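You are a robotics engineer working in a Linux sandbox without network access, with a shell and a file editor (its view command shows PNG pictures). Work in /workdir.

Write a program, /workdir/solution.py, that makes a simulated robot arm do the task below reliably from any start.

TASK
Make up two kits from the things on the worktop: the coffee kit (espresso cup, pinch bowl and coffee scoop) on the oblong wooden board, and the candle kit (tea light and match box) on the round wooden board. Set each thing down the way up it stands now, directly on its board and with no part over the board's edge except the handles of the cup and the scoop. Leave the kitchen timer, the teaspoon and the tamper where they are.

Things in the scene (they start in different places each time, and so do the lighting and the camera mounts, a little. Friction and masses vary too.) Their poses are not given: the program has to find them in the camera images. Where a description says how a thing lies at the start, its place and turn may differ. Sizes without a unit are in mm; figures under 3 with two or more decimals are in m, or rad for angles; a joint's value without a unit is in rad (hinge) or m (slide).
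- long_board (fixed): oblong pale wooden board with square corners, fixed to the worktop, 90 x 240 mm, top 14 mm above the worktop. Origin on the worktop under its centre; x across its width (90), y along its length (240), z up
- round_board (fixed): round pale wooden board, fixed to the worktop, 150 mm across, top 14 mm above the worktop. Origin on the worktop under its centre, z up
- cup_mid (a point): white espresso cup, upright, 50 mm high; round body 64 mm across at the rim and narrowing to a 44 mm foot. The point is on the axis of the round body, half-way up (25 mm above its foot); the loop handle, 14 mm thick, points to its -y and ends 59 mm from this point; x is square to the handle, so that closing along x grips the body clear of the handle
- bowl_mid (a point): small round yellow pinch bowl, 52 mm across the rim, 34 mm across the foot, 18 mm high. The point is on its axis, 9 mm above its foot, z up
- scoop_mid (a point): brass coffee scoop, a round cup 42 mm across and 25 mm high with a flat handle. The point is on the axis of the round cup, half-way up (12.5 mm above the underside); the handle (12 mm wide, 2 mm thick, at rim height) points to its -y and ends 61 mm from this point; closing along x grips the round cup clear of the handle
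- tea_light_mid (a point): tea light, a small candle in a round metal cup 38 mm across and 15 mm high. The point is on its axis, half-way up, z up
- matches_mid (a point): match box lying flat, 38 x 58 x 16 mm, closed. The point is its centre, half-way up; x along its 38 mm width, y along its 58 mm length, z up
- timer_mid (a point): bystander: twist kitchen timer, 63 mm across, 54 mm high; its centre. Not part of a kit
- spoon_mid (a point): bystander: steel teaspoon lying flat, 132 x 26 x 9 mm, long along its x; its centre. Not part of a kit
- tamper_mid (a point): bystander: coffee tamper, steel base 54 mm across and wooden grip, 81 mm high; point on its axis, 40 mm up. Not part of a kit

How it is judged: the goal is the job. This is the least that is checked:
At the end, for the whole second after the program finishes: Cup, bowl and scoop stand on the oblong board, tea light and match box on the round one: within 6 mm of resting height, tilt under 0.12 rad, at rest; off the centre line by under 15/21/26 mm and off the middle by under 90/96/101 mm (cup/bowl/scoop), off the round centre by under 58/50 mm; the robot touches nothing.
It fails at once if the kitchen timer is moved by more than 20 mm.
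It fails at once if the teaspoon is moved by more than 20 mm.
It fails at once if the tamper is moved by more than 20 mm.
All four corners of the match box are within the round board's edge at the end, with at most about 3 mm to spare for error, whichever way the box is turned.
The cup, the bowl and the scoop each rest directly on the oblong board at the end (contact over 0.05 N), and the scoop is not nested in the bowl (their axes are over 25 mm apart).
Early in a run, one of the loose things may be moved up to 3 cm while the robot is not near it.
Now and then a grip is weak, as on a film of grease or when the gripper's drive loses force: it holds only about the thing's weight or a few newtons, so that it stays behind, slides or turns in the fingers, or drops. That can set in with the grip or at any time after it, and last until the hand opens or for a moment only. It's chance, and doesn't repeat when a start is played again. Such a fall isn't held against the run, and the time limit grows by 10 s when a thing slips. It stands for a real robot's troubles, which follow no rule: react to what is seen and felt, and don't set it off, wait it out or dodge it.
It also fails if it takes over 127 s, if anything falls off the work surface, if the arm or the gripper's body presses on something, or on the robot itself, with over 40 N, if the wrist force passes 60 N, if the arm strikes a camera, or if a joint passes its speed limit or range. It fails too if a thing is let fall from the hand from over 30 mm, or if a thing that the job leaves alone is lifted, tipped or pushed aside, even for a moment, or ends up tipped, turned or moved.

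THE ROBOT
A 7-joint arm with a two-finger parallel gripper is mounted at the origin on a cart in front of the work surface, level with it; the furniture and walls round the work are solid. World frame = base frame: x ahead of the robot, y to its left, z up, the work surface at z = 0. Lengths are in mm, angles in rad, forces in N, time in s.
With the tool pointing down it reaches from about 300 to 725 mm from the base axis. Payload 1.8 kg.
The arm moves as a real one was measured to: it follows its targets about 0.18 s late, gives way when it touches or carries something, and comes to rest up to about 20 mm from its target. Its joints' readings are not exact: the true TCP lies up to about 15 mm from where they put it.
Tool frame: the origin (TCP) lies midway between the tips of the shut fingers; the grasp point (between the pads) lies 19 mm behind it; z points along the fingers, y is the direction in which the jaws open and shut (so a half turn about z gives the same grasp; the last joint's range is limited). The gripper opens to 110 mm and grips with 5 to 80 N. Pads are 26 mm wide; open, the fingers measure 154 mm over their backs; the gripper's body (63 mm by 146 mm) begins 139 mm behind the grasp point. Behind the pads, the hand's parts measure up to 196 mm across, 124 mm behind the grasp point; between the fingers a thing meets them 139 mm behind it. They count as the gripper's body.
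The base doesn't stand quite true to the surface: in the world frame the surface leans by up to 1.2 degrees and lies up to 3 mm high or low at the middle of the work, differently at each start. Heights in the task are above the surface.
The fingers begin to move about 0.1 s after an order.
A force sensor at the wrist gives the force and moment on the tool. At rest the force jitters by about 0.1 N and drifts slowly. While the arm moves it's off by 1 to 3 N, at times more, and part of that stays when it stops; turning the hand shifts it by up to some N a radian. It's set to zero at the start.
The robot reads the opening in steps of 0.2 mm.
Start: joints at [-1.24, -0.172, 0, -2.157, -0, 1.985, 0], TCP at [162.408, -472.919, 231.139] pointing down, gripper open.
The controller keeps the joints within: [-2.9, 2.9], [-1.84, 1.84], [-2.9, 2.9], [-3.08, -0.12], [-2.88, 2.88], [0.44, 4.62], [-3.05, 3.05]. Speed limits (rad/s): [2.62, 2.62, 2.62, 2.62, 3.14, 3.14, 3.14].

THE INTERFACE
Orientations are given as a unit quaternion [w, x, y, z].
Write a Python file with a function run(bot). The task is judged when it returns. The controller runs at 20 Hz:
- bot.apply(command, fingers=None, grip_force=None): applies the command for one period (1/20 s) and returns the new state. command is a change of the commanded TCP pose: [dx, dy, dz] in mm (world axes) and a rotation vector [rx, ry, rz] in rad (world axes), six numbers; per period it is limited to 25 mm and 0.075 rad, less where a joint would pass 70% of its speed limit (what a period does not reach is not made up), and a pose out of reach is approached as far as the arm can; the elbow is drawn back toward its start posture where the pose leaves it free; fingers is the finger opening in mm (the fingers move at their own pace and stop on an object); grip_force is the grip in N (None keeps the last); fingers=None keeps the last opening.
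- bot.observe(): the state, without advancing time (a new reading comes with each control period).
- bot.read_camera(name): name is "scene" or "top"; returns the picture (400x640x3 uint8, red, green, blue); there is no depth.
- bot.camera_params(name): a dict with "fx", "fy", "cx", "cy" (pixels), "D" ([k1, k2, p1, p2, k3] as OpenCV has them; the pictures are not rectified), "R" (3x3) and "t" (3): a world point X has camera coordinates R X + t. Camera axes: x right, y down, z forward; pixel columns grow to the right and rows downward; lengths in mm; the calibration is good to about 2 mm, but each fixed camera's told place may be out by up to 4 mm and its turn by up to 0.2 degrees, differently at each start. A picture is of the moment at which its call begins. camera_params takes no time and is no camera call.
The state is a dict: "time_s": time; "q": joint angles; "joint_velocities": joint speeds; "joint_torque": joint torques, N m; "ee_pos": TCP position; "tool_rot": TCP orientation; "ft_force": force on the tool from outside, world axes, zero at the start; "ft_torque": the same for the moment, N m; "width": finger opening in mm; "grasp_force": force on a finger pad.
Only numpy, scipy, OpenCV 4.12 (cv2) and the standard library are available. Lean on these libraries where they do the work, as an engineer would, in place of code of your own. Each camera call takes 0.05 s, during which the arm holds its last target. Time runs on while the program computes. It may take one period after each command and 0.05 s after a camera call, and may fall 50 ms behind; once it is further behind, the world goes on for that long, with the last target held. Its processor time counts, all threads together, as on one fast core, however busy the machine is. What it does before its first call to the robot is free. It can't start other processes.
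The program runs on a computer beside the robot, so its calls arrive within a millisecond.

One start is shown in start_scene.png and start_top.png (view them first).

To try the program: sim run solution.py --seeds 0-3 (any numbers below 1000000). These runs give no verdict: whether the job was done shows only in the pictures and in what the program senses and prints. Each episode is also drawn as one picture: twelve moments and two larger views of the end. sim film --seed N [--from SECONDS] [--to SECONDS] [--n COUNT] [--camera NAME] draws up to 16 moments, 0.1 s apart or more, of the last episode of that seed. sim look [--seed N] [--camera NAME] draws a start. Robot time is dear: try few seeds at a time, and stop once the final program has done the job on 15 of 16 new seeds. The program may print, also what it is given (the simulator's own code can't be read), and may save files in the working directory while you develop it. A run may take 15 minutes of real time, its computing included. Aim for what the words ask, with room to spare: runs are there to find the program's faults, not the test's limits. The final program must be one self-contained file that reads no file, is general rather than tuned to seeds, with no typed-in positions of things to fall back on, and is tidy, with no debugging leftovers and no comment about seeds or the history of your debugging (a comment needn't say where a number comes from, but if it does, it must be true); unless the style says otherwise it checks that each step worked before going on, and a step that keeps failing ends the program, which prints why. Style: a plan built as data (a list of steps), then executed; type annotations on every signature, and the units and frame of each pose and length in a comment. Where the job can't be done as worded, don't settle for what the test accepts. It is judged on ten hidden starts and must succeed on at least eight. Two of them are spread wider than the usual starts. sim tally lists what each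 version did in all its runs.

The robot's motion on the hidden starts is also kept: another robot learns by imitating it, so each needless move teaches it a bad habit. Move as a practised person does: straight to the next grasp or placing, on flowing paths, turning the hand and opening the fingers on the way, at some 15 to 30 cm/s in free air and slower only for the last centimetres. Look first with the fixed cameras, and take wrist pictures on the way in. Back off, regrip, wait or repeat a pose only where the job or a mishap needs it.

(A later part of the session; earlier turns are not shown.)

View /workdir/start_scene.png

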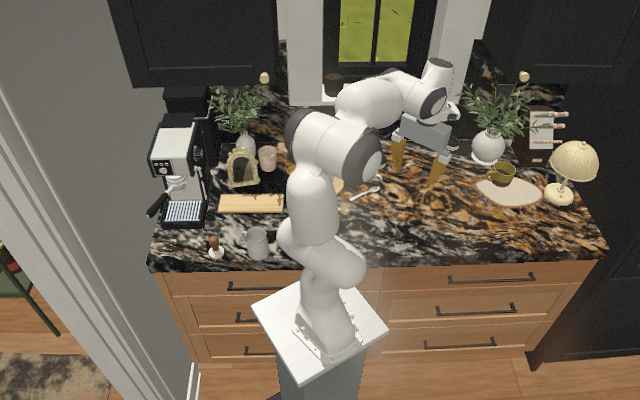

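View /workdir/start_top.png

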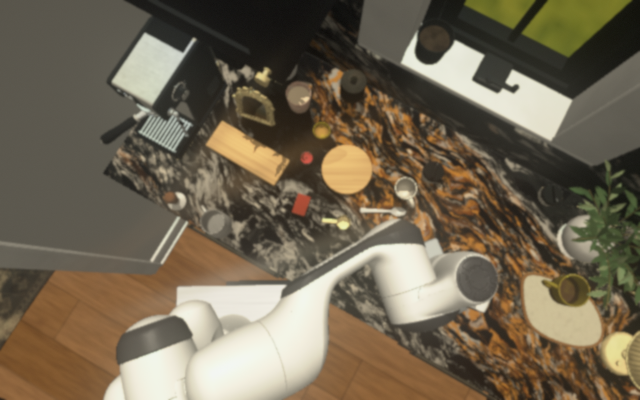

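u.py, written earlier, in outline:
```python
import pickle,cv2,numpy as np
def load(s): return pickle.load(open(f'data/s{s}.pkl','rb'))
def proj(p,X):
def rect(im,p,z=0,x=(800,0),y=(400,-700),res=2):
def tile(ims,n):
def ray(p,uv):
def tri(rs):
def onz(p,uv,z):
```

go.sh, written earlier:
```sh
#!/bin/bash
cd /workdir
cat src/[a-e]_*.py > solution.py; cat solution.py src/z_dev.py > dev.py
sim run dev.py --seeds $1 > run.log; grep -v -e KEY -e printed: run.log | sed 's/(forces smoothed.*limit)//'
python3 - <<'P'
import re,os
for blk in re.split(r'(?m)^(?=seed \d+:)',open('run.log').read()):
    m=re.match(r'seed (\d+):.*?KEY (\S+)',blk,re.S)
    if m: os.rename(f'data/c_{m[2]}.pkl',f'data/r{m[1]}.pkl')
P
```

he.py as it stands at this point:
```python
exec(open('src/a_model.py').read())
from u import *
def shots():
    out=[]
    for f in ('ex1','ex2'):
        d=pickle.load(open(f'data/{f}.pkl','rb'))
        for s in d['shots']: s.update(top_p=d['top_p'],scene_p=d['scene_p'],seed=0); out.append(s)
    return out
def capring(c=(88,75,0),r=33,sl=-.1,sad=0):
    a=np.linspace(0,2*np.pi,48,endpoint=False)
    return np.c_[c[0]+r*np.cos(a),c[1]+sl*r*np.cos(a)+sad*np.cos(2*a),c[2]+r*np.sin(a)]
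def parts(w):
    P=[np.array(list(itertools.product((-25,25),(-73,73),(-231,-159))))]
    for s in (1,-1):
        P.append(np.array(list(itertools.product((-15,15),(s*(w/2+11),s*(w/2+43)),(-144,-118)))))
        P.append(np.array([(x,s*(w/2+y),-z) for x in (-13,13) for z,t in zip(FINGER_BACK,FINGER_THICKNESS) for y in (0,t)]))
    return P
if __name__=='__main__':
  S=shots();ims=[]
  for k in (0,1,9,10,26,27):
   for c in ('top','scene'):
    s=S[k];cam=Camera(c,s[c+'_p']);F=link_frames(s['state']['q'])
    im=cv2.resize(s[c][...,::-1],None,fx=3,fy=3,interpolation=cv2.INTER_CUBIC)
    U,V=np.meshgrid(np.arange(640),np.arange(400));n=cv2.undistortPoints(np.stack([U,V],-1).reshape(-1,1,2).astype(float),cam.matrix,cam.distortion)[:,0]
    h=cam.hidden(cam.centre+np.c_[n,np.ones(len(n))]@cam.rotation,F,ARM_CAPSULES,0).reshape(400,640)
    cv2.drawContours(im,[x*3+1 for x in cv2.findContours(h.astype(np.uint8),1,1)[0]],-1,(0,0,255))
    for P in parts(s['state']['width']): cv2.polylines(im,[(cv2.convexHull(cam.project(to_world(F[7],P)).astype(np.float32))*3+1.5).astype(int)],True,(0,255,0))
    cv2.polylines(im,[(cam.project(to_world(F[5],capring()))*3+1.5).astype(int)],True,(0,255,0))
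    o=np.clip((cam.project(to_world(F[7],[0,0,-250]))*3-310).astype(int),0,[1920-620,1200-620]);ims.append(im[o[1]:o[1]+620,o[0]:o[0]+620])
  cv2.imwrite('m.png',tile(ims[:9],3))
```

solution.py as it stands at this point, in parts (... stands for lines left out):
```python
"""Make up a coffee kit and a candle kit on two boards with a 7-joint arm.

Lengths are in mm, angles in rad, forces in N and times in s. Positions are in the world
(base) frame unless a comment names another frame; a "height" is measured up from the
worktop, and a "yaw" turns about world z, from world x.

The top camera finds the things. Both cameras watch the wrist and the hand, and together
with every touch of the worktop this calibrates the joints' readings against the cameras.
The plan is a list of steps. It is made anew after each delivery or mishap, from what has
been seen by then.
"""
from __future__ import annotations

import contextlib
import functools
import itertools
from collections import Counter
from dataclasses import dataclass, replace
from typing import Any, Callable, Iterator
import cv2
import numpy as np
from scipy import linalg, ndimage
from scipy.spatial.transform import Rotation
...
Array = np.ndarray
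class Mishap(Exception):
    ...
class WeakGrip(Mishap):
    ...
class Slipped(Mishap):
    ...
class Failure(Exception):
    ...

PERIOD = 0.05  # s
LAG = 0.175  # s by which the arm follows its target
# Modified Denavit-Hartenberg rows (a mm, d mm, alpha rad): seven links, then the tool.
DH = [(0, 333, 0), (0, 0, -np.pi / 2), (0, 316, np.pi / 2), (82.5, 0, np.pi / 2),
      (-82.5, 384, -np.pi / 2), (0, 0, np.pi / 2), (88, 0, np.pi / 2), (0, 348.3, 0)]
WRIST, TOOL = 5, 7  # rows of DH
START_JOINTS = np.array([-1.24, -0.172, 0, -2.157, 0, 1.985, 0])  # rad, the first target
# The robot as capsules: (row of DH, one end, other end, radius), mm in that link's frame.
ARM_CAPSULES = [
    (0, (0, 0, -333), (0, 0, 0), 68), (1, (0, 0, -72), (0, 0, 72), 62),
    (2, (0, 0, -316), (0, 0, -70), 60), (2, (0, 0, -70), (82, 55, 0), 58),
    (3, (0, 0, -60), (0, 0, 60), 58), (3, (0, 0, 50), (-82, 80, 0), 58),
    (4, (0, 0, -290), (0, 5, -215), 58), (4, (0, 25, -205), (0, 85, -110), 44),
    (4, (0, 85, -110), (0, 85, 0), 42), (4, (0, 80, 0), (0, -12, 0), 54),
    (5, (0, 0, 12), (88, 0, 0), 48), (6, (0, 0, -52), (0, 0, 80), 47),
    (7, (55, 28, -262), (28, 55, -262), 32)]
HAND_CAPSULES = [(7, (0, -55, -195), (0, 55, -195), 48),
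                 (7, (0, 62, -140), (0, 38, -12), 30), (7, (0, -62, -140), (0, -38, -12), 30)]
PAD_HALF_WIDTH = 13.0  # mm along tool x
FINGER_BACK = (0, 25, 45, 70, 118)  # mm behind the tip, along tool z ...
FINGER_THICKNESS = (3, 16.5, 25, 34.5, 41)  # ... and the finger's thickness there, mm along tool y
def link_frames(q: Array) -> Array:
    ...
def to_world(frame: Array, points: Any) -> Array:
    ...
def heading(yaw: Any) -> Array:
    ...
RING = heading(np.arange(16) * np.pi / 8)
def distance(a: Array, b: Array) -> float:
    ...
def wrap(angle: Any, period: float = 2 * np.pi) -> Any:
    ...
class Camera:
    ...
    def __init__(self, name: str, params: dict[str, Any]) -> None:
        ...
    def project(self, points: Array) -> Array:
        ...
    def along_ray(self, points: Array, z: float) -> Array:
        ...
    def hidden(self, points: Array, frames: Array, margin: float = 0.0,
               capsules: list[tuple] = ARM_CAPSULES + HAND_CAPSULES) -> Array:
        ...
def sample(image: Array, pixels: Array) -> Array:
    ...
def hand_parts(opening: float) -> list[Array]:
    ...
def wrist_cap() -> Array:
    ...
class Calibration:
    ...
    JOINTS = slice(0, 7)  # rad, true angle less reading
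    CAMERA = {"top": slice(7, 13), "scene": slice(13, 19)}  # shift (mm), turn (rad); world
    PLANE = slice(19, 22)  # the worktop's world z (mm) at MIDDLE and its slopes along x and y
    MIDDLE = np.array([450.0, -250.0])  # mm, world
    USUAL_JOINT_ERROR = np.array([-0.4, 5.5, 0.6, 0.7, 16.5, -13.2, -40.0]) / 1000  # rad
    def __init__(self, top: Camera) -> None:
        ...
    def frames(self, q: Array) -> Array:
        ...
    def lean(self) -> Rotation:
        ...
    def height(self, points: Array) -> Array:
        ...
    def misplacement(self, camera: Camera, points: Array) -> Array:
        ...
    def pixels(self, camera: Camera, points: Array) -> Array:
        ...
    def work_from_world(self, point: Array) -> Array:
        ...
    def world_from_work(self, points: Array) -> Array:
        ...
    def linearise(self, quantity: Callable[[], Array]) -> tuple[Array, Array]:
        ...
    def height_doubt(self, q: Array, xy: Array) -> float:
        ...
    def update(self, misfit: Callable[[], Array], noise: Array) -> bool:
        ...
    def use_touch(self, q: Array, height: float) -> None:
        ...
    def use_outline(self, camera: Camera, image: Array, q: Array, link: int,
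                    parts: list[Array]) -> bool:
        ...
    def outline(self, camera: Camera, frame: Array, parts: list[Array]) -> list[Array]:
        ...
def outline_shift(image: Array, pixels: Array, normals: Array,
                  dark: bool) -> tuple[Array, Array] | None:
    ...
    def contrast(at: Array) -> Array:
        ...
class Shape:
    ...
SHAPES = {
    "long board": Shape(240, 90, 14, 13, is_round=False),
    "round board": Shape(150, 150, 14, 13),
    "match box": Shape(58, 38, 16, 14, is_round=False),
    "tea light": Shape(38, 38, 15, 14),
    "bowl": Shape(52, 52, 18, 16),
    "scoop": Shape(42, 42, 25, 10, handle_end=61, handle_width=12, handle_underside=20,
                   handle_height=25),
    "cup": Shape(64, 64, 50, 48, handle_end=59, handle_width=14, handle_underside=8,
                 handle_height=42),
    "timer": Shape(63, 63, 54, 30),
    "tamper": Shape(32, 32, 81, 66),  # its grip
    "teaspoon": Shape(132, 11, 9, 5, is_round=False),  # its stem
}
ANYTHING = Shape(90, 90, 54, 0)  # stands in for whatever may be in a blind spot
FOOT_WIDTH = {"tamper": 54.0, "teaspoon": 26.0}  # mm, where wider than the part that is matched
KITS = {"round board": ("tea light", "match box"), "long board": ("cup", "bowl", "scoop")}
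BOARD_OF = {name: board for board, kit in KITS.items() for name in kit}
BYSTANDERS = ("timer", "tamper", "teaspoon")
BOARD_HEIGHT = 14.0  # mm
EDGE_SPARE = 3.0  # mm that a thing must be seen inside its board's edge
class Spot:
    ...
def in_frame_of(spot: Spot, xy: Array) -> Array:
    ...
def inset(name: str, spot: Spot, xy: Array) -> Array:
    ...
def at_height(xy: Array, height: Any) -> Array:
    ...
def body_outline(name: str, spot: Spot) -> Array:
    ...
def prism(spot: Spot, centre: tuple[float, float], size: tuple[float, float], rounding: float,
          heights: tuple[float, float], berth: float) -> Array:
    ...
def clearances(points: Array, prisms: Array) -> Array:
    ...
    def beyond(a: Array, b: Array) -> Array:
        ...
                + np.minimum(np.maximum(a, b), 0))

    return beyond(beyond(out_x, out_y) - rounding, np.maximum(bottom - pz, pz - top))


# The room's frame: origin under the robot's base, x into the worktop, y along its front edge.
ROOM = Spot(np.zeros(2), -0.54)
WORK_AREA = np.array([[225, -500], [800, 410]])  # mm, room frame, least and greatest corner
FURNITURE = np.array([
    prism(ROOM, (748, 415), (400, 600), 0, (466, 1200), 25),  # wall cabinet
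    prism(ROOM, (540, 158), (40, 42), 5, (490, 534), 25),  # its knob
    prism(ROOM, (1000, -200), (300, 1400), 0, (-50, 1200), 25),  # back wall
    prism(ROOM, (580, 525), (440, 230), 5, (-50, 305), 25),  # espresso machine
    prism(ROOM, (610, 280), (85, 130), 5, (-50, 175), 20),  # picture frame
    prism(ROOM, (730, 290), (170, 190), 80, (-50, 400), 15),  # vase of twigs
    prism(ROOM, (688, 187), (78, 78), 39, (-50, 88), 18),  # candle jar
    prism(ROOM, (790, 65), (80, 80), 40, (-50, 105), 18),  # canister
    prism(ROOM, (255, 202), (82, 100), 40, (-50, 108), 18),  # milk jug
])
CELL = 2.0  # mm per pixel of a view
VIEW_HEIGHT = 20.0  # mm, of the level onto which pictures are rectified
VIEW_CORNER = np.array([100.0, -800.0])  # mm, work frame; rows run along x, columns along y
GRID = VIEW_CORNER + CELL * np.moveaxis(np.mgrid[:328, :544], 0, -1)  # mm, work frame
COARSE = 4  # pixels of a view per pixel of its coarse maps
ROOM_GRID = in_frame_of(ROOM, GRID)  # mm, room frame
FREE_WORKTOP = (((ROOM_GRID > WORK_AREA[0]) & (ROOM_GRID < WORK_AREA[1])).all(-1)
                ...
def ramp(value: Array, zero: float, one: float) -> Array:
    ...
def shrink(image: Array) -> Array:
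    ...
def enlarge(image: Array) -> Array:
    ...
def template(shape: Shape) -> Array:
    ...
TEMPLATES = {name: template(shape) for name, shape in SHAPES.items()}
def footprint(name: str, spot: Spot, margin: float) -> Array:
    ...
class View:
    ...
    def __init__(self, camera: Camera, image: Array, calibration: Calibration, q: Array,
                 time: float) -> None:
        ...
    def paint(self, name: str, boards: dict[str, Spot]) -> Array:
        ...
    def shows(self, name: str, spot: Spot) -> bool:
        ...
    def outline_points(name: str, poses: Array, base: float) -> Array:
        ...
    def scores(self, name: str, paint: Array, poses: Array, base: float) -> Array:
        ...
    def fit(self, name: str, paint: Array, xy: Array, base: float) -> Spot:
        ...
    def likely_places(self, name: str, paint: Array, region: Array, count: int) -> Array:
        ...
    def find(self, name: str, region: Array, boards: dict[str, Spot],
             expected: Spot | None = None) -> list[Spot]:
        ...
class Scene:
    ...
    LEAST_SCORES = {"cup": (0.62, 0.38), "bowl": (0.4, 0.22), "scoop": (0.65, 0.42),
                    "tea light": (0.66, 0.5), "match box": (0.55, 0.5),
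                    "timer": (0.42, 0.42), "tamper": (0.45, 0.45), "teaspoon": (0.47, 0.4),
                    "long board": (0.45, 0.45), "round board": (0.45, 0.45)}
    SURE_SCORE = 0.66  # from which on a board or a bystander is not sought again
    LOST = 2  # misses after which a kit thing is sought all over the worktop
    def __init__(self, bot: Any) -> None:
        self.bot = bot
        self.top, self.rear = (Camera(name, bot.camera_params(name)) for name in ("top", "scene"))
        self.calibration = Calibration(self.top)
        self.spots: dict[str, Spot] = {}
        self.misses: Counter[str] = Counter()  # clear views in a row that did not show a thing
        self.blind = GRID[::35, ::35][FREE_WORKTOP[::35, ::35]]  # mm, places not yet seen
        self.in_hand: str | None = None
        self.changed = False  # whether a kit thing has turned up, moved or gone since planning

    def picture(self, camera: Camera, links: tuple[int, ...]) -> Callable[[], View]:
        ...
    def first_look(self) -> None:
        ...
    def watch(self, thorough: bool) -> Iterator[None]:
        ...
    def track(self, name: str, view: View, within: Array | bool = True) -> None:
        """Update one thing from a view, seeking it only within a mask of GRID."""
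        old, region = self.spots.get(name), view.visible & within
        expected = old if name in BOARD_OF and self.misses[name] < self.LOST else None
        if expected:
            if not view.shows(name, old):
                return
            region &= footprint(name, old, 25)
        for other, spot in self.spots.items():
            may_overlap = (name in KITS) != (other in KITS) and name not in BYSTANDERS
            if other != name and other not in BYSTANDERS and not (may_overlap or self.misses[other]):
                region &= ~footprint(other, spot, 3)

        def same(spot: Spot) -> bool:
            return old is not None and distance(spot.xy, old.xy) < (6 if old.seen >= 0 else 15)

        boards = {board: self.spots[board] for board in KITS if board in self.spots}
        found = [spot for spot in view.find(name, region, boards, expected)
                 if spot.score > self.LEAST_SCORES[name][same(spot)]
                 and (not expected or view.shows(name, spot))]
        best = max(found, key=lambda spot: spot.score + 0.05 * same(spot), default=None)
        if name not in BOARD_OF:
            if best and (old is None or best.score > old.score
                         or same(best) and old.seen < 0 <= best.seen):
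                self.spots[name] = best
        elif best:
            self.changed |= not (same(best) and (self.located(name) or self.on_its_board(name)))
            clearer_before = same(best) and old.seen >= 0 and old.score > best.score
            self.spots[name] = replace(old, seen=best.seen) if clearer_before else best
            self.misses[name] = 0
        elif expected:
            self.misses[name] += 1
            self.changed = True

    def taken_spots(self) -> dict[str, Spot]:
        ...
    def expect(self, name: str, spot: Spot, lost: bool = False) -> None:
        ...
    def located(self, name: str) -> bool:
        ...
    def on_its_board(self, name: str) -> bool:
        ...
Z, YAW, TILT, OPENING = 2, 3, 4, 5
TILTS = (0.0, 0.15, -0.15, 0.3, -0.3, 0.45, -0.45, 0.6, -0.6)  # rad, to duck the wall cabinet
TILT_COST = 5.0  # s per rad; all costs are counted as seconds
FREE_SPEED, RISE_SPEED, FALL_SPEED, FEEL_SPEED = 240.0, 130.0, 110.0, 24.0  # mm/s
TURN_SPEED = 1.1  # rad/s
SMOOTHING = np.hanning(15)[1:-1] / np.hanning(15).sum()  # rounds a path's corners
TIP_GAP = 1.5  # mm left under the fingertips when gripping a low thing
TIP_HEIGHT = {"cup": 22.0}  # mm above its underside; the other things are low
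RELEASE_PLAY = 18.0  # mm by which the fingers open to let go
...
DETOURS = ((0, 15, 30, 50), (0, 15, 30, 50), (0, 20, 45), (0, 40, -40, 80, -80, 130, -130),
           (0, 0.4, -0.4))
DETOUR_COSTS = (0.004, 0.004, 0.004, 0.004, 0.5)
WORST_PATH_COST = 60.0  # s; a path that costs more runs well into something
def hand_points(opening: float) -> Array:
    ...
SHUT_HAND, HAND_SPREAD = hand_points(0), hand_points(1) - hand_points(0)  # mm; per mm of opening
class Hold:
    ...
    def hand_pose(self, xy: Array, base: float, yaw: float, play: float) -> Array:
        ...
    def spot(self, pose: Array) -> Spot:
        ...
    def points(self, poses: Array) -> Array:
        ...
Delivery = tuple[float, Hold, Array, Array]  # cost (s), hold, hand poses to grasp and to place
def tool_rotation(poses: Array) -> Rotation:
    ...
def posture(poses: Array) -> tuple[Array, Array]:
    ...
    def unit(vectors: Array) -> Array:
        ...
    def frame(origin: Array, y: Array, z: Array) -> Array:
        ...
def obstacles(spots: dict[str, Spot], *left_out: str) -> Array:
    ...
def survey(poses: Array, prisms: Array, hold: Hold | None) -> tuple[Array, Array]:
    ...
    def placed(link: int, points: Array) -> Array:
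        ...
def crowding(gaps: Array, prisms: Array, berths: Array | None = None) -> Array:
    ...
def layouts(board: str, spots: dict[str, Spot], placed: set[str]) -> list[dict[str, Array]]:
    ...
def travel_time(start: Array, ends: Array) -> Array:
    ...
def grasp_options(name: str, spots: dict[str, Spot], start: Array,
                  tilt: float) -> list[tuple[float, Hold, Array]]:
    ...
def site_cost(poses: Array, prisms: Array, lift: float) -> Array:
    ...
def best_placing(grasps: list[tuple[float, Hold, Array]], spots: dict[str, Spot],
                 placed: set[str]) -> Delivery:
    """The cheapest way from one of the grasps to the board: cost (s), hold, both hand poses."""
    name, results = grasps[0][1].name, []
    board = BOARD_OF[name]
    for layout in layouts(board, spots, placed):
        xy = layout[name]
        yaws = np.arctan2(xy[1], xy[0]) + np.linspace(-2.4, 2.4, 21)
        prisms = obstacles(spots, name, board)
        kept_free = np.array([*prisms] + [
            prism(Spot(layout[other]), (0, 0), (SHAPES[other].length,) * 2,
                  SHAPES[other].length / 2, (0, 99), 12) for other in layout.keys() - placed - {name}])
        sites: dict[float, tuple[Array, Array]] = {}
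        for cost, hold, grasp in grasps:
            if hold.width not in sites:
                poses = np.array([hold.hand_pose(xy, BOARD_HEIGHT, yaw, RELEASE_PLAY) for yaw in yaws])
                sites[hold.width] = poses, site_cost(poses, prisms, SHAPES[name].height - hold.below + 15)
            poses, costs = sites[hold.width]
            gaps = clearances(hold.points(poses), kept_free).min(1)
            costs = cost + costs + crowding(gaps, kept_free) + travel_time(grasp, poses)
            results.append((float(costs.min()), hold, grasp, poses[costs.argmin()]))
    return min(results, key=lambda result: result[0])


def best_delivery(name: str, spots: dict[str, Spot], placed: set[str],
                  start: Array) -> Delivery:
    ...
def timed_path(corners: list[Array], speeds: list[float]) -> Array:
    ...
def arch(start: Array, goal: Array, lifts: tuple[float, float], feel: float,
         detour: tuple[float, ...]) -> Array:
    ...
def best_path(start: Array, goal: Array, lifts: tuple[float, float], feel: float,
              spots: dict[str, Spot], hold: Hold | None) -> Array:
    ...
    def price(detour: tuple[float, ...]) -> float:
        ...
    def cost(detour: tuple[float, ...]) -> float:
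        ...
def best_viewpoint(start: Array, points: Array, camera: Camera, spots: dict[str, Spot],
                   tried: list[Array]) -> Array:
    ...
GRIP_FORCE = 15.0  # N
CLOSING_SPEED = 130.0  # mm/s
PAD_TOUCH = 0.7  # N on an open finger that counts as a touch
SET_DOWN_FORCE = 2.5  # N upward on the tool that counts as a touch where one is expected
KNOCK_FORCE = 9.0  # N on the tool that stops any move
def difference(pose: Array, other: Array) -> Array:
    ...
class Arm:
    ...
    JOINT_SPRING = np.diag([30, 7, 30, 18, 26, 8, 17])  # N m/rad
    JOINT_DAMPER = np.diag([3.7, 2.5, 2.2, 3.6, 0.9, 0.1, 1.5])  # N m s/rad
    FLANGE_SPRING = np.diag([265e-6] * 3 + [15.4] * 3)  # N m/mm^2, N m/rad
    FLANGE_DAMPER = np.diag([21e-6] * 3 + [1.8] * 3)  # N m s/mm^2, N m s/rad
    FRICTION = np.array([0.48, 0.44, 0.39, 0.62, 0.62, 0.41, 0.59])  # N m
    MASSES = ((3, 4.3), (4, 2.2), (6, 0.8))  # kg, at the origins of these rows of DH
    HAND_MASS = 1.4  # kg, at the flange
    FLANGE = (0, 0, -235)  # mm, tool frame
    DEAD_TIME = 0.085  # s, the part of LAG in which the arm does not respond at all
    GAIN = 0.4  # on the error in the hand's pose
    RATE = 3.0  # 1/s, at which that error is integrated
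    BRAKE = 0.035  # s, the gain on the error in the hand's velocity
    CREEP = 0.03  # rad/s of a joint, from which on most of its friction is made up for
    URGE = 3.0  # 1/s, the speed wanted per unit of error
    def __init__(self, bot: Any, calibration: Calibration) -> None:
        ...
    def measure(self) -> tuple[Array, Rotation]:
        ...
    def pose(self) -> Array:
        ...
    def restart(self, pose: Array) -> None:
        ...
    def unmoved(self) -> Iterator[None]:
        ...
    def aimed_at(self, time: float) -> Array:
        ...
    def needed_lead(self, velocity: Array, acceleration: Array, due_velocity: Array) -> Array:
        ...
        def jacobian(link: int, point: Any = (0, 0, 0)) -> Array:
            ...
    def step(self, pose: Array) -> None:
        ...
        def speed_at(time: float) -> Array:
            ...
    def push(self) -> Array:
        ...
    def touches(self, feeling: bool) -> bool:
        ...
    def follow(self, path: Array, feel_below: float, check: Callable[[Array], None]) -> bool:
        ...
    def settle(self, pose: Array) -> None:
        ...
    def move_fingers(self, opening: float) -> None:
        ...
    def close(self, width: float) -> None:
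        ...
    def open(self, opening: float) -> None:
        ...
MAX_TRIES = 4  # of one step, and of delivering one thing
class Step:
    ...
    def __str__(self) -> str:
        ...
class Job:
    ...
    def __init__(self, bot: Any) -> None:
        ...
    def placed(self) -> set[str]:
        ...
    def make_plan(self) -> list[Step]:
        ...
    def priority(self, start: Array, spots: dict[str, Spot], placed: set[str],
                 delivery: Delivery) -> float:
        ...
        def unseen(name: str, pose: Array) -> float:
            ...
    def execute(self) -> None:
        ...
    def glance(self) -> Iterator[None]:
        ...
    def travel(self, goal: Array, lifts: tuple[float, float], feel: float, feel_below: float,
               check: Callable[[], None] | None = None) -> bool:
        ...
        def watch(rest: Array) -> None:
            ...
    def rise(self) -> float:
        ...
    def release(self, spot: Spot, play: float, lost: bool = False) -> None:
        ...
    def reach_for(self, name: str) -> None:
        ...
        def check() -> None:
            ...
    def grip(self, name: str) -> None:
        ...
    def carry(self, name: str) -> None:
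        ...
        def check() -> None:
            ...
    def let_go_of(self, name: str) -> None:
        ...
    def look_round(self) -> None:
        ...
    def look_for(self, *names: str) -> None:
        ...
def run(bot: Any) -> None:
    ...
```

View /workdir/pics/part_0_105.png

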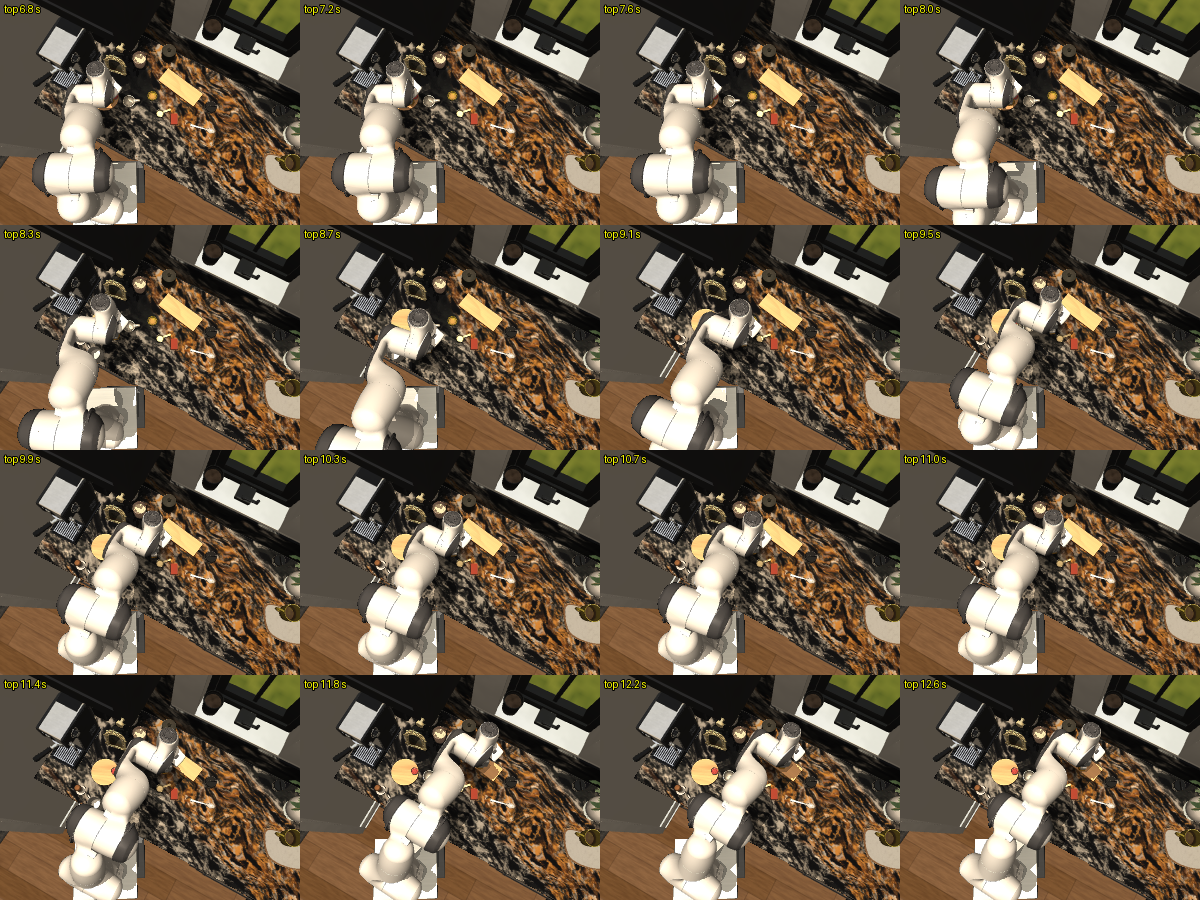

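```bash
cd /workdir && cat > tl.py <<'E'
import sys
from u import *
import solution as S
rows=[]
for seed in (105,100):
    d=pickle.load(open(f'data/r{seed}.pkl','rb'))
    cams={'top':S.Camera('top',d['top_p']),'scene':S.Camera('scene',d['scene_p'])}
    p0={105:[422.7,-215.4],100:[484.6,-520.8]}[seed]
    ims=[]
    for n,st,im,sp,h in d['pics']:
        if st['time_s']>4.5 or n!='top': continue
        im=cv2.imdecode(im,1)[...,::-1]
        c=cams[n].project(np.array([*p0,14.])).round().astype(int)
        cr=cv2.resize(im[c[1]-25:c[1]+26,c[0]-25:c[0]+26],(255,255)).copy()
        cv2.drawMarker(cr,(127,127),(0,255,0),0,8);cv2.putText(cr,'%.1f'%st['time_s'],(3,15),0,.5,(0,255,0));ims.append(cr)
    ims=(ims+[np.zeros_like(cr)]*7)[:7]
    rows.append(np.hstack(ims))
cv2.imwrite('m.png',np.vstack(rows))
E
python3 tl.py; sim film --seed 105 --from 6.8 --to 10.6 --n 12 --camera scene
```

View /workdir/m.png

```text
picture: /workdir/pics/part_1_105.png
```

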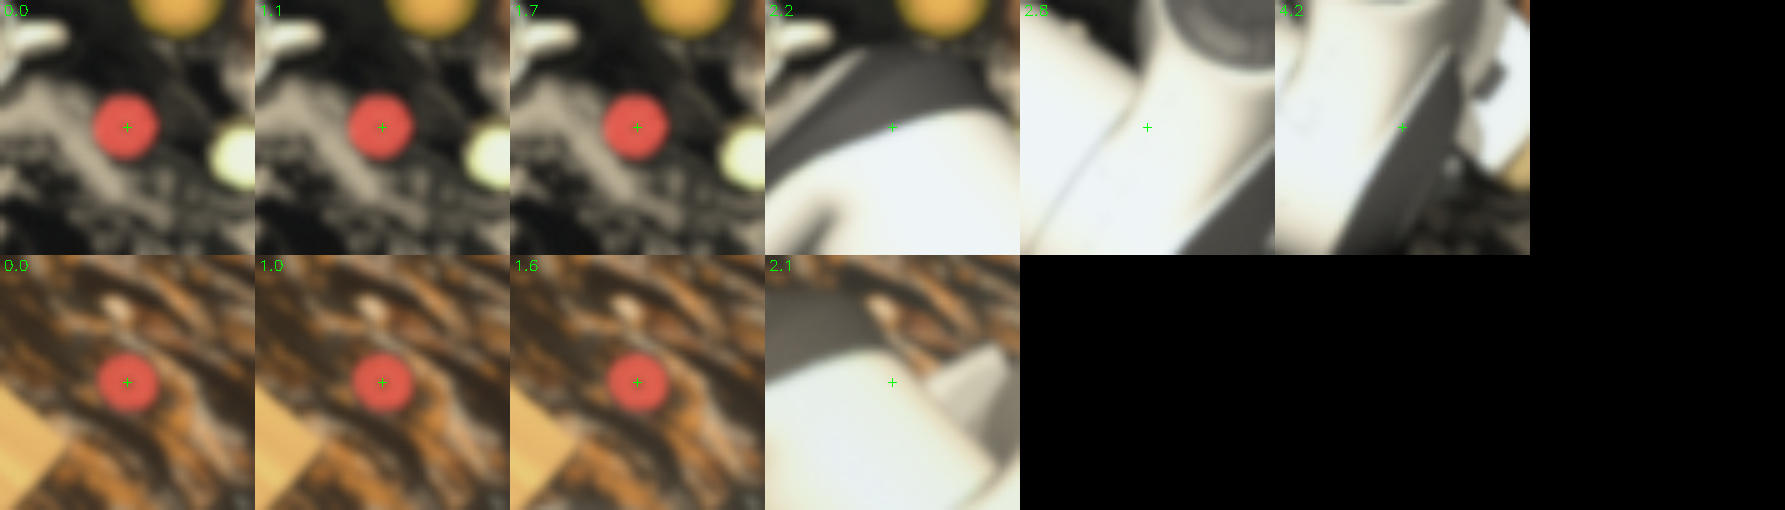

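View /workdir/pics/part_1_105.png

```bash
cd /workdir && python3 - <<'E'
from u import *
import glob,re
np.set_printoptions(suppress=True,precision=2,linewidth=200)
d=pickle.load(open('data/r105.pkl','rb'))
for l in d['log']:
    s=l[0]
    if 3.5<s['time_s']<4.6 or 6.5<s['time_s']<8.3: print('%.2f'%s['time_s'],s['ee_pos'],'w %.1f gf %.1f'%(s['width'],s['grasp_force']),s['ft_force'],s['ft_torque'])
for f in sorted(glob.glob('data/r*.pkl')):
    d=pickle.load(open(f,'rb'))
    if 'lines' in d:
        print(f,[re.search(r'([\d.]+)\s*\] F',l)[1] for l in d['lines'] if 'grip tea' in l],[re.search(r"array\((.*?)\)",l)[1] for l in d['lines'] if 'see tea light' in l and 'base 14' in l and 'array' in l])
E
```

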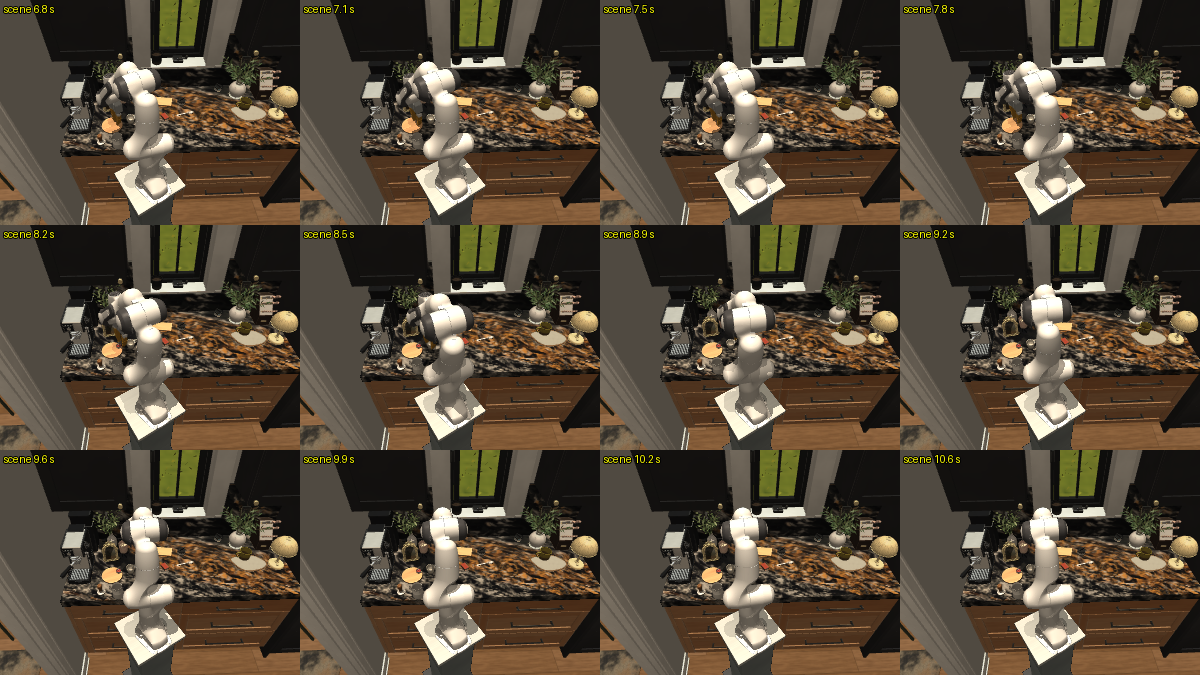

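```text
3.52 [ 425.98 -226.57    8.88] w 68.0 gf 0.0 [ 0.13 -0.07  0.05] [ 0.02 -0.02  0.01]
3.58 [ 425.79 -227.09    7.21] w 68.0 gf 0.0 [0.4  0.04 0.11] [ 0.   -0.01  0.02]
3.62 [ 425.89 -227.19    6.15] w 68.0 gf 6.3 [-1.62  1.12 10.94] [0.58 0.89 0.01]
3.67 [ 426.14 -227.14    6.42] w 68.0 gf 3.7 [-2.77  0.73  7.92] [ 0.27  1.25 -0.02]
3.73 [ 426.19 -227.01    6.42] w 68.0 gf 3.7 [-2.35 -0.16  7.  ] [-0.1   1.12 -0.03]
3.77 [ 426.41 -227.23    6.86] w 63.2 gf 0.9 [-0.4  -0.29  1.7 ] [0.06 0.46 0.02]
3.83 [ 426.65 -227.32    7.28] w 57.1 gf 0.0 [ 0.65 -0.38  0.09] [ 0.03 -0.05  0.02]
3.88 [ 426.86 -227.05    7.36] w 50.8 gf 0.0 [ 0.73 -0.25  0.06] [ 0.04 -0.04  0.03]
3.92 [ 426.91 -226.58    7.22] w 44.3 gf 0.0 [0.43 0.02 0.16] [0.08 0.02 0.02]
3.98 [ 426.9  -226.04    7.04] w 37.8 gf 0.2 [ 0.29 -0.19  0.32] [0.07 0.06 0.03]
4.03 [ 426.87 -225.77    6.95] w 32.8 gf 14.8 [ 0.16 -0.11  1.46] [-0.04  0.17  0.03]
4.08 [ 426.84 -225.85    7.01] w 32.8 gf 14.8 [0.41 0.   0.37] [0.1  0.04 0.02]
4.12 [ 426.82 -225.92    7.  ] w 32.8 gf 15.0 [0.58 0.38 0.97] [ 0.19 -0.01  0.02]
4.17 [ 426.79 -225.89    7.  ] w 32.8 gf 14.9 [0.49 0.07 0.75] [0.14 0.04 0.02]
4.22 [ 426.74 -225.88    7.06] w 32.8 gf 14.9 [ 0.65 -0.03 -0.35] [ 0.09 -0.07  0.03]
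4.33 [ 425.41 -225.47    7.77] w 32.8 gf 14.7 [ 0.71  0.11 -0.78] [ 0.06 -0.02  0.02]
4.38 [ 424.54 -225.22    8.79] w 32.8 gf 14.7 [ 1.14 -0.36 -0.65] [ 0.04 -0.04  0.03]
4.42 [ 423.69 -224.83   10.47] w 32.8 gf 14.7 [ 1.17 -0.69 -1.14] [ 0.05 -0.04  0.03]
4.47 [ 422.88 -224.26   12.89] w 32.8 gf 14.7 [ 0.88 -1.32 -1.  ] [ 0.   -0.07  0.04]
4.53 [ 421.9  -223.29   16.06] w 32.8 gf 14.7 [ 2.19 -1.54 -0.4 ] [-0.03 -0.08  0.05]
4.58 [ 420.39 -221.57   19.83] w 32.8 gf 14.7 [ 1.92 -0.64 -1.52] [-0.05 -0.1   0.03]
6.53 [505.44 -39.3   23.5 ] w 32.8 gf 14.7 [ 0.84 -0.83 -0.5 ] [ 0.05 -0.04  0.04]
6.58 [505.64 -38.91  21.99] w 32.8 gf 14.7 [ 0.18 -0.39 -0.27] [ 0.07 -0.04  0.03]
6.62 [505.69 -38.44  20.57] w 32.8 gf 14.7 [ 0.6  -0.83 -0.22] [ 0.07 -0.03  0.04]
6.67 [505.84 -38.22  19.82] w 32.8 gf 16.3 [-2.43 -0.56 10.16] [0.1  1.08 0.02]
6.72 [506.11 -38.31  19.96] w 32.8 gf 15.5 [-0.57 -0.31  5.15] [0.06 0.43 0.03]
6.78 [506.11 -38.3   19.9 ] w 32.8 gf 15.7 [-0.74 -0.09  6.45] [0.05 0.59 0.03]
6.83 [506.37 -38.33  20.08] w 41.9 gf 0.4 [ 1.66 -0.5   1.17] [ 0.08 -0.2   0.05]
6.88 [506.49 -38.43  20.11] w 51.1 gf 0.4 [ 1.29 -0.18  0.78] [ 0.09 -0.12  0.05]
6.92 [506.45 -38.61  20.06] w 54.4 gf 0.6 [ 1.44 -0.09  1.01] [ 0.12 -0.16  0.03]
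7.28 [506.54 -38.89  20.07] w 56.0 gf 0.6 [ 1.13 -0.    0.83] [ 0.18 -0.16  0.03]
7.33 [506.55 -38.88  20.1 ] w 56.0 gf 0.5 [1.19 0.05 0.82] [ 0.19 -0.15  0.02]
7.38 [506.61 -38.93  20.21] w 56.0 gf 0.2 [ 0.86 -0.17  0.19] [ 0.15 -0.06  0.02]
7.48 [506.67 -38.71  21.04] w 56.0 gf 0.0 [ 0.83 -0.46  0.01] [ 0.08 -0.04  0.03]
7.53 [506.37 -38.74  21.96] w 56.0 gf 0.0 [ 0.88 -0.05 -0.32] [ 0.07 -0.05  0.03]
7.58 [505.66 -38.77  23.48] w 56.0 gf 0.0 [ 0.75 -0.15 -0.49] [ 0.08 -0.04  0.03]
7.63 [504.94 -38.9   25.96] w 56.0 gf 0.0 [ 0.76  0.1  -1.04] [ 0.08 -0.02  0.04]
7.68 [504.43 -39.13  29.48] w 56.0 gf 0.0 [ 1.19 -0.   -1.76] [0.08 0.   0.04]
7.73 [504.3  -39.49  34.07] w 56.0 gf 0.0 [ 0.94  0.08 -1.25] [ 0.09 -0.04  0.02]
7.78 [504.33 -39.95  39.41] w 56.0 gf 0.0 [ 0.53  0.74 -0.52] [ 0.09 -0.1   0.02]
7.83 [504.15 -40.61  45.21] w 56.2 gf 0.0 [ 0.25  0.59 -0.91] [ 0.11 -0.06  0.02]
7.88 [503.49 -41.57  51.26] w 56.3 gf 0.0 [ 2.24  1.22 -0.05] [ 0.14 -0.13  0.02]
7.93 [501.7  -43.21  57.18] w 56.5 gf 0.0 [2.15 0.86 0.74] [ 0.15 -0.15  0.03]
8.03 [493.22 -49.06  67.85] w 57.2 gf 0.0 [2.65 0.33 0.74] [ 0.13 -0.11  0.02]
8.08 [487.17 -53.11  72.61] w 57.4 gf 0.0 [ 1.06 -0.18  0.37] [ 0.09 -0.12  0.02]
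8.13 [480.07 -57.37  76.79] w 58.3 gf 0.0 [ 2.02 -0.12 -0.39] [ 0.11 -0.14  0.04]
8.18 [471.76 -61.89  80.46] w 59.0 gf 0.0 [ 2.15 -1.28  0.2 ] [ 0.12 -0.12  0.04]
8.23 [462.51 -66.73  83.7 ] w 59.8 gf 0.0 [ 1.9   0.08 -0.57] [ 0.13 -0.1   0.02]
8.28 [452.56 -71.95  86.56] w 60.5 gf 0.0 [ 0.36  0.24 -1.24] [ 0.11 -0.04  0.04]
data/r0.pkl ['33.84'] ['[ 3., -2.]']
data/r1.pkl ['34.74'] ['[-2.5,  2. ]']
data/r10.pkl ['34.74', '33.84'] ['[ 0. , -3.5]']
data/r100.pkl ['33.66'] ['[-11.65,   1.88]']
data/r101.pkl ['34.74', '33.84'] ['[-2.5,  1.5]']
data/r102.pkl ['33.84'] ['[-0.5, -3. ]']
data/r103.pkl ['34.74'] ['[0., 1.]']
data/r104.pkl ['34.74'] ['[-3. , -4.5]']
data/r105.pkl ['32.76', '34.74', '34.02'] ['[  0.01, -16.16]', '[-1. , -1.5]']
data/r106.pkl ['33.84', '34.2'] ['[-2.5,  1. ]']
data/r107.pkl ['34.74'] ['[0.5, 0.5]']
data/r108.pkl ['34.56'] ['[-0.98, -2.45]']
data/r109.pkl ['34.56'] ['[-1.37,  1.12]']
data/r110.pkl ['34.02'] ['[-3. , -2.5]']
data/r111.pkl ['34.74'] ['[-3.5,  1.5]']
data/r14.pkl ['34.74', '34.02'] ['[-3.,  2.]']
data/r15.pkl ['34.56'] ['[-1.5, -2. ]']
data/r17.pkl ['34.74'] ['[-2.,  0.]']
data/r2.pkl ['34.56'] ['[ 2.69, -1.84]']
data/r20.pkl ['34.02'] ['[-1.5,  0. ]']
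data/r21.pkl ['34.92'] ['[3.5, 0. ]']
data/r26.pkl ['34.74'] ['[-1.51, -2.75]']
data/r3.pkl ['34.74'] ['[-2.5,  0. ]']
data/r35.pkl ['34.02', '34.02'] ['[-2.84,  0.99]']
data/r39.pkl ['34.74'] ['[-1.59,  0.32]']
data/r5.pkl ['34.74'] ['[-0.38,  0.68]']
```

```bash
cd /workdir && python3 - <<'E'
from u import *
import glob,re
np.set_printoptions(suppress=True,precision=1,linewidth=200)
for f in sorted(glob.glob('data/r*.pkl')):
    d=pickle.load(open(f,'rb'))
    T=np.array([l[0]['time_s'] for l in d['log']]);P=np.array([l[0]['ee_pos'] for l in d['log']])
    out=[]
    for l in d['lines']:
        m=re.match(r"\s*([\d.]+)\s+see (.*?) (top|scene) \[(.*?)\].*array\(\[(.*?)\]\).*last (\S+)'",l)
        if m:
            dd=np.array(eval(m[5]));p=np.array(m[4].split(),float)
            if np.linalg.norm(dd)>7 and m[6]!='-inf':
                k=(T>=float(m[6]))&(T<=float(m[1]))
                D=np.linalg.norm(P[k]-[*(p-dd),10],axis=1)
                out.append('%s %.0f t%s-%s tcp %.0f-%.0f'%(m[2],np.linalg.norm(dd),m[6],m[1],D.min() if k.any() else 0,D.max() if k.any() else 0))
    # blind windows
    w=[]
    for n,a,t0,t1 in d['ev']:
        if n=='reach_for' and t0<12:
            seen=max(sp[a[0]]['seen'] for _,st,_,sp,_ in d['pics'] if st['time_s']<=t1+1.5 and a[0] in sp)
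            xy=[sp[a[0]]['xy'] for _,st,_,sp,_ in d['pics'] if st['time_s']<=t1+1.5 and a[0] in sp][-1]
            D=np.linalg.norm(P-[*xy,10],axis=1); k=(T>seen)&(T<t1)&(D>150)
            w.append('%s %.1f..%.1f'%(a[0],seen,T[k].max() if k.any() else seen))
    print(f[6:-4],out,'| blind',w)
E
```

```text
0 [] | blind ['bowl 1.4..2.4', 'cup 1.9..8.4']
1 ['cup 21 t8.4-9.0 tcp 118-124', 'tamper 287 t0.0-33.9 tcp 36-414'] | blind ['scoop 2.6..3.2', 'tea light 9.4..9.4']
10 ['match box 17 t1.1-6.5 tcp 81-352'] | blind ['tea light 1.7..2.6', 'bowl 8.9..8.9']
100 [] | blind ['tea light 1.6..2.4', 'match box 9.8..9.8']
101 ['teaspoon 570 t0.0-0.6 tcp 0-0'] | blind ['bowl 1.6..2.5', 'tea light 8.4..8.7']
102 [] | blind ['match box 1.7..2.4', 'bowl 9.3..9.3']
103 ['match box 26 t2.2-6.6 tcp 50-317'] | blind ['bowl 1.7..2.8', 'tea light 8.2..8.5']
104 [] | blind ['tea light 0.9..2.0', 'match box 9.4..9.4']
105 [] | blind ['tea light 1.7..2.5', 'bowl 8.5..8.9']
106 ['tea light 23 t7.2-8.5 tcp 120-192'] | blind ['scoop 1.1..2.1', 'tea light 9.6..10.0']
107 ['bowl 21 t5.5-6.8 tcp 137-206'] | blind ['tea light 2.2..3.0', 'scoop 8.3..8.3', 'cup 12.7..12.7']
108 ['bowl 25 t1.1-5.3 tcp 77-337'] | blind ['tea light 1.1..2.3', 'match box 9.5..9.5']
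109 ['tea light 29 t1.8-7.3 tcp 43-349'] | blind ['bowl 1.8..2.7', 'tea light 8.3..8.3']
110 [] | blind ['cup 1.2..2.6', 'bowl 8.6..8.6']
111 [] | blind ['match box 1.9..2.9', 'bowl 7.5..7.5']
14 ['match box 15 t4.3-5.0 tcp 219-223'] | blind ['cup 1.1..2.6', 'bowl 8.1..8.2']
15 ['bowl 29 t1.9-5.9 tcp 84-316'] | blind ['match box 1.4..2.7', 'bowl 9.1..9.1']
17 ['scoop 22 t2.1-6.6 tcp 116-380', 'timer 61 t0.0-7.4 tcp 66-574'] | blind ['bowl 1.6..2.5', 'tea light 9.5..9.6']
2 ['scoop 29 t1.6-7.5 tcp 42-427'] | blind ['tea light 1.6..2.6', 'match box 9.0..9.2']
20 ['scoop 21 t7.5-14.3 tcp 82-205'] | blind ['scoop 1.3..1.9', 'cup 1.8..2.5', 'bowl 10.7..10.7']
21 ['match box 21 t6.1-6.8 tcp 140-217'] | blind ['tea light 1.9..2.6', 'scoop 8.3..8.3']
26 [] | blind ['tea light 0.9..2.0', 'cup 7.9..7.9']
3 ['cup 19 t3.4-4.5 tcp 171-174'] | blind ['bowl 1.4..2.5', 'match box 8.3..8.3']
35 ['timer 422 t0.0-9.6 tcp 130-571'] | blind ['scoop 1.9..2.8', 'cup 1.4..2.7', 'scoop 10.6..11.1']
39 ['scoop 20 t5.0-6.6 tcp 94-134'] | blind ['cup 1.7..2.7', 'scoop 7.7..7.7', 'tea light 13.7..13.9']
5 ['scoop 24 t2.1-4.3 tcp 184-357'] | blind ['cup 1.1..2.4', 'tea light 8.2..8.3']
```

```bash
cd /workdir && awk 'length>100{print FILENAME":"FNR": "$0}' src/[a-e]_*.py; python3 -m pyflakes solution.py 2>&1 | head; python3 - <<'E'
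import ast,re
s=open('/workdir/solution.py').read();t=ast.parse(s)
for n in ast.walk(t):
    if isinstance(n,ast.FunctionDef):
        a=n.args
        for x in a.args+a.kwonlyargs+[y for y in (a.vararg,a.kwarg) if y]:
            if x.annotation is None and x.arg!='self': print('no ann',n.name,x.arg)
        if n.returns is None: print('no ret',n.name)
from collections import Counter
c=Counter()
for n in ast.walk(t):
    if isinstance(n,ast.Name) and isinstance(n.ctx,ast.Load): c[n.id]+=1
    if isinstance(n,ast.Attribute) and isinstance(n.ctx,ast.Load): c[n.attr]+=1
for n in ast.walk(t):
    k=n.id if isinstance(n,ast.Name) else n.attr if isinstance(n,ast.Attribute) else n.name if isinstance(n,(ast.FunctionDef,ast.ClassDef,ast.alias)) else n.arg if isinstance(n,ast.arg) else None
    if k and not c[k] and k not in('_','__init__'): print('unused',k)
E
```

```text
src/c_vision.py:258:         steps = np.array(list(itertools.product((0, -1, 1), (0, -1, 1), (0, -1, 1)[:1 + 2 * turns])))
src/c_vision.py:377:             if other != name and other not in BYSTANDERS and not (may_overlap or self.misses[other]):
src/d_plan.py:124:             prisms.append(prism(spot, (shape.handle_end / 2, 0), (shape.handle_end, shape.handle_width),
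src/d_plan.py:195:         options.append((cost + (30 - play) / 7, hold, hold.hand_pose(spot.xy, spot.base, yaw, play)))
src/d_plan.py:222:                   SHAPES[other].length / 2, (0, 99), 12) for other in layout.keys() - placed - {name}])
src/d_plan.py:226:                 poses = np.array([hold.hand_pose(xy, BOARD_HEIGHT, yaw, RELEASE_PLAY) for yaw in yaws])
src/d_plan.py:227:                 sites[hold.width] = poses, site_cost(poses, prisms, SHAPES[name].height - hold.below + 15)
src/e_run.py:269:         return cost - distance(grasp, placing) / FREE_SPEED + blindness * (5 if len(placed) < 3 else 1)
src/e_run.py:341:         touched = self.travel(grasp, (self.rise(), top + 20 - grasp[Z]), feel * low, top + 10, check)
unused run
unused annotations
unused numpy
unused START_JOINTS
unused __str__
```

```bash
cd /workdir && python3 - <<'E'
def sub(f,*pairs):
    s=open('src/'+f).read()
    for a,b in pairs:
        assert s.count(a)==1,(f,a,s.count(a))
        s=s.replace(a,b)
    open('src/'+f,'w').write(s)
sub('a_model.py',
('''START_JOINTS = np.array([-1.24, -0.172, 0, -2.157, 0, 1.985, 0])  # rad, the first target
''',''),
('''The plan is a list of steps. It is made anew after each delivery or mishap, from what has
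been seen by then.
''','''The plan is a list of steps. It is made anew after a mishap, and when a thing has turned up
or moved.
'''),
('''(base) frame unless a comment names another frame; a "height" is measured up from the
worktop, and a "yaw" turns about world z, from world x.
''','''(base) frame unless a comment names another frame. The work frame has the world's x and y
and the height above the worktop as its z; a "yaw" turns about that z, from x.
'''))
sub('c_vision.py',
('''        steps = np.array(list(itertools.product((0, -1, 1), (0, -1, 1), (0, -1, 1)[:1 + 2 * turns])))
''','''        signs = (0, -1, 1)
        steps = np.array(list(itertools.product(signs, signs, signs if turns else (0,))))
'''),
('''            may_overlap = (name in KITS) != (other in KITS) and name not in BYSTANDERS
            if other != name and other not in BYSTANDERS and not (may_overlap or self.misses[other]):
''','''            may_overlap = (name in KITS) != (other in KITS) and name not in BYSTANDERS
            if not (other == name or other in BYSTANDERS or may_overlap or self.misses[other]):
'''),
('''WORK_AREA = np.array([[225, -500], [800, 410]])  # mm, room frame, least and greatest corner
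''','''WORK_AREA = np.array([[225, -500], [800, 410]])  # mm, room frame, least and greatest corner
# The fixed furniture that the arm keeps clear of (mm, room frame).
'''),
('''FREE_WORKTOP[::35, ::35]]  # mm, places not yet seen''','''FREE_WORKTOP[::35, ::35]]  # mm, work frame; not yet seen'''))
sub('d_plan.py',
('''            prisms.append(prism(spot, (shape.handle_end / 2, 0), (shape.handle_end, shape.handle_width),
                                0, (-30, shape.handle_height + 3), berth))
''','''            handle = shape.handle_end, shape.handle_width
            prisms.append(prism(spot, (shape.handle_end / 2, 0), handle, 0,
                                (-30, shape.handle_height + 3), berth))
'''),
('''        options.append((cost + (30 - play) / 7, hold, hold.hand_pose(spot.xy, spot.base, yaw, play)))
''','''        pose = hold.hand_pose(spot.xy, spot.base, yaw, play)
        options.append((cost + (30 - play) / 7, hold, pose))
'''),
('''        kept_free = np.array([*prisms] + [
            prism(Spot(layout[other]), (0, 0), (SHAPES[other].length,) * 2,
                  SHAPES[other].length / 2, (0, 99), 12) for other in layout.keys() - placed - {name}])
''','''        kept_free = np.array([*prisms] + [
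            prism(Spot(layout[other]), (0, 0), (SHAPES[other].length,) * 2,
                  SHAPES[other].length / 2, (0, 99), 12)
            for other in layout if other != name and other not in placed])
'''),
('''                poses = np.array([hold.hand_pose(xy, BOARD_HEIGHT, yaw, RELEASE_PLAY) for yaw in yaws])
                sites[hold.width] = poses, site_cost(poses, prisms, SHAPES[name].height - hold.below + 15)
''','''                poses = np.array([hold.hand_pose(xy, BOARD_HEIGHT, yaw, RELEASE_PLAY)
                                  for yaw in yaws])
                lift = SHAPES[name].height - hold.below + 15
                sites[hold.width] = poses, site_cost(poses, prisms, lift)
'''))
sub('e_run.py',
('''        return cost - distance(grasp, placing) / FREE_SPEED + blindness * (5 if len(placed) < 3 else 1)
''','''        weight = 5 if len(placed) < 3 else 1  # s
        return cost - distance(grasp, placing) / FREE_SPEED + weight * blindness
'''),
('''        touched = self.travel(grasp, (self.rise(), top + 20 - grasp[Z]), feel * low, top + 10, check)
''','''        lifts = self.rise(), top + 20 - grasp[Z]  # mm
        touched = self.travel(grasp, lifts, feel * low, top + 10, check)
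'''))
E
cat src/[a-e]_*.py > solution.py; awk 'length>100' solution.py; wc -l solution.py; ./go.sh 200-207
```

```text
1499 solution.py
seed 200: ran (32.04 s, 2.04 s of it while the program computed)
  peaks : {'wrist_N': 9.97, 'joint_speed': 0.4}
    Both kits are made up.
    err ['MOVED scoop 30 t4.5-5.0', 'tea light 3.6', 'match box 2.4', 'bowl 1.1', 'scoop 5.1', 'cup 1.8']
    margin {'tea light': 15.0, 'match box': 16.6, 'cup': 12.2, 'bowl': 18.4, 'scoop': 19.4}
    furn 17 (#1) q5 0.10 q6 2.61 q7 1.55 tilt 0.02 track 5.4 looks 1
seed 201: ran (37.28 s, 2.43 s of it while the program computed)
  peaks : {'wrist_N': 11.52, 'joint_speed': 0.46}
    Both kits are made up.
    err ['MOVED scoop 20 t1.0-5.9', 'tea light 3.5', 'scoop 0.1', 'bowl 2.5', 'cup 1.9', 'match box 2.5']
    margin {'tea light': 16.5, 'match box': 17.6, 'cup': 12.0, 'bowl': 15.7, 'scoop': 21.3}
    furn 37 (#1) q5 0.12 q6 2.63 q7 1.64 tilt 0.02 track 5.6 looks 1
seed 202: ran (33.89 s, 2.04 s of it while the program computed)
  peaks : {'wrist_N': 12.75, 'joint_speed': 0.4}
    Both kits are made up.
    err ['MOVED match box 29 t1.5-5.1', 'tea light 3.3', 'cup 2.1', 'bowl 1.8', 'match box 1.1', 'scoop 3.4']
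    margin {'tea light': 16.4, 'match box': 15.9, 'cup': 11.4, 'bowl': 18.3, 'scoop': 20.9}
    furn 18 (#7) q5 0.23 q6 2.67 q7 2.48 tilt 0.15 track 5.4 looks 1
seed 203: ran (33.93 s, 2.28 s of it while the program computed)
  peaks : {'wrist_N': 11.43, 'joint_speed': 0.37}
    Could not carry the match box: the grip is weak.
    Both kits are made up.
    err ['tea light 5.6', 'bowl 1.2', 'cup 1.2', 'match box 2.6', 'scoop 0.5']
    margin {'tea light': 12.8, 'match box': 18.0, 'cup': 11.2, 'bowl': 18.1, 'scoop': 23.0}
    furn 23 (#0) q5 0.27 q6 2.67 q7 1.77 tilt 0.15 track 5.7 looks 1
seed 204: ran (36.58 s, 2.67 s of it while the program computed)
  peaks : {'wrist_N': 11.19, 'joint_speed': 0.42}
    Both kits are made up.
    err ['MOVED cup 20 t2.4-6.3', 'match box 1.1', 'bowl 0.7', 'tea light 4.3', 'scoop 4.7', 'cup 1.9']
    margin {'tea light': 25.4, 'match box': 13.7, 'cup': 13.0, 'bowl': 18.2, 'scoop': 18.8}
    furn 29 (#0) q5 0.63 q6 2.64 q7 1.88 tilt 0.45 track 6.4 looks 1
seed 205: ran (31.07 s, 2.02 s of it while the program computed)
  peaks : {'wrist_N': 11.06, 'joint_speed': 0.42}
    Both kits are made up.
    err ['match box 24.3', 'cup 2.1', 'scoop 3.1', 'tea light 1.0', 'bowl 1.7']
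    margin {'tea light': 22.4, 'match box': 23.0, 'cup': 11.5, 'bowl': 16.9, 'scoop': 20.7}
    furn 35 (#0) q5 0.08 q6 2.66 q7 1.44 tilt 0.02 track 5.4 looks 1
seed 206: ran (34.18 s, 2.12 s of it while the program computed)
  peaks : {'wrist_N': 12.42, 'joint_speed': 0.49}
    Both kits are made up.
    err ['match box 1.8', 'cup 3.2', 'bowl 2.4', 'tea light 2.7', 'scoop 0.5']
    margin {'tea light': 20.3, 'match box': 14.3, 'cup': 10.7, 'bowl': 16.1, 'scoop': 22.1}
    furn 16 (#0) q5 0.32 q6 2.78 q7 2.52 tilt 0.15 track 7.1 looks 1
seed 207: ran (32.03 s, 2.28 s of it while the program computed)
  peaks : {'wrist_N': 11.92, 'joint_speed': 0.39}
    Both kits are made up.
    err ['MOVED bowl 15 t5.5-6.5', 'match box 0.6', 'bowl 1.8', 'scoop 4.3', 'tea light 1.4', 'cup 1.1']
    margin {'tea light': 19.6, 'match box': 12.6, 'cup': 12.0, 'bowl': 18.6, 'scoop': 21.5}
    furn 23 (#0) q5 0.10 q6 2.65 q7 1.68 tilt 0.02 track 6.7 looks 1
seed 200 drawn, picture: /workdir/pics/film_85_200.png
seed 201 drawn, picture: /workdir/pics/film_85_201.png
seed 202 drawn, picture: /workdir/pics/film_85_202.png
seed 203 drawn, picture: /workdir/pics/film_85_203.png
seed 204 drawn, picture: /workdir/pics/film_85_204.png
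seed 205 drawn, picture: /workdir/pics/film_85_205.png
seed 206 drawn, picture: /workdir/pics/film_85_206.png
seed 207 drawn, picture: /workdir/pics/film_85_207.png
8 run
```

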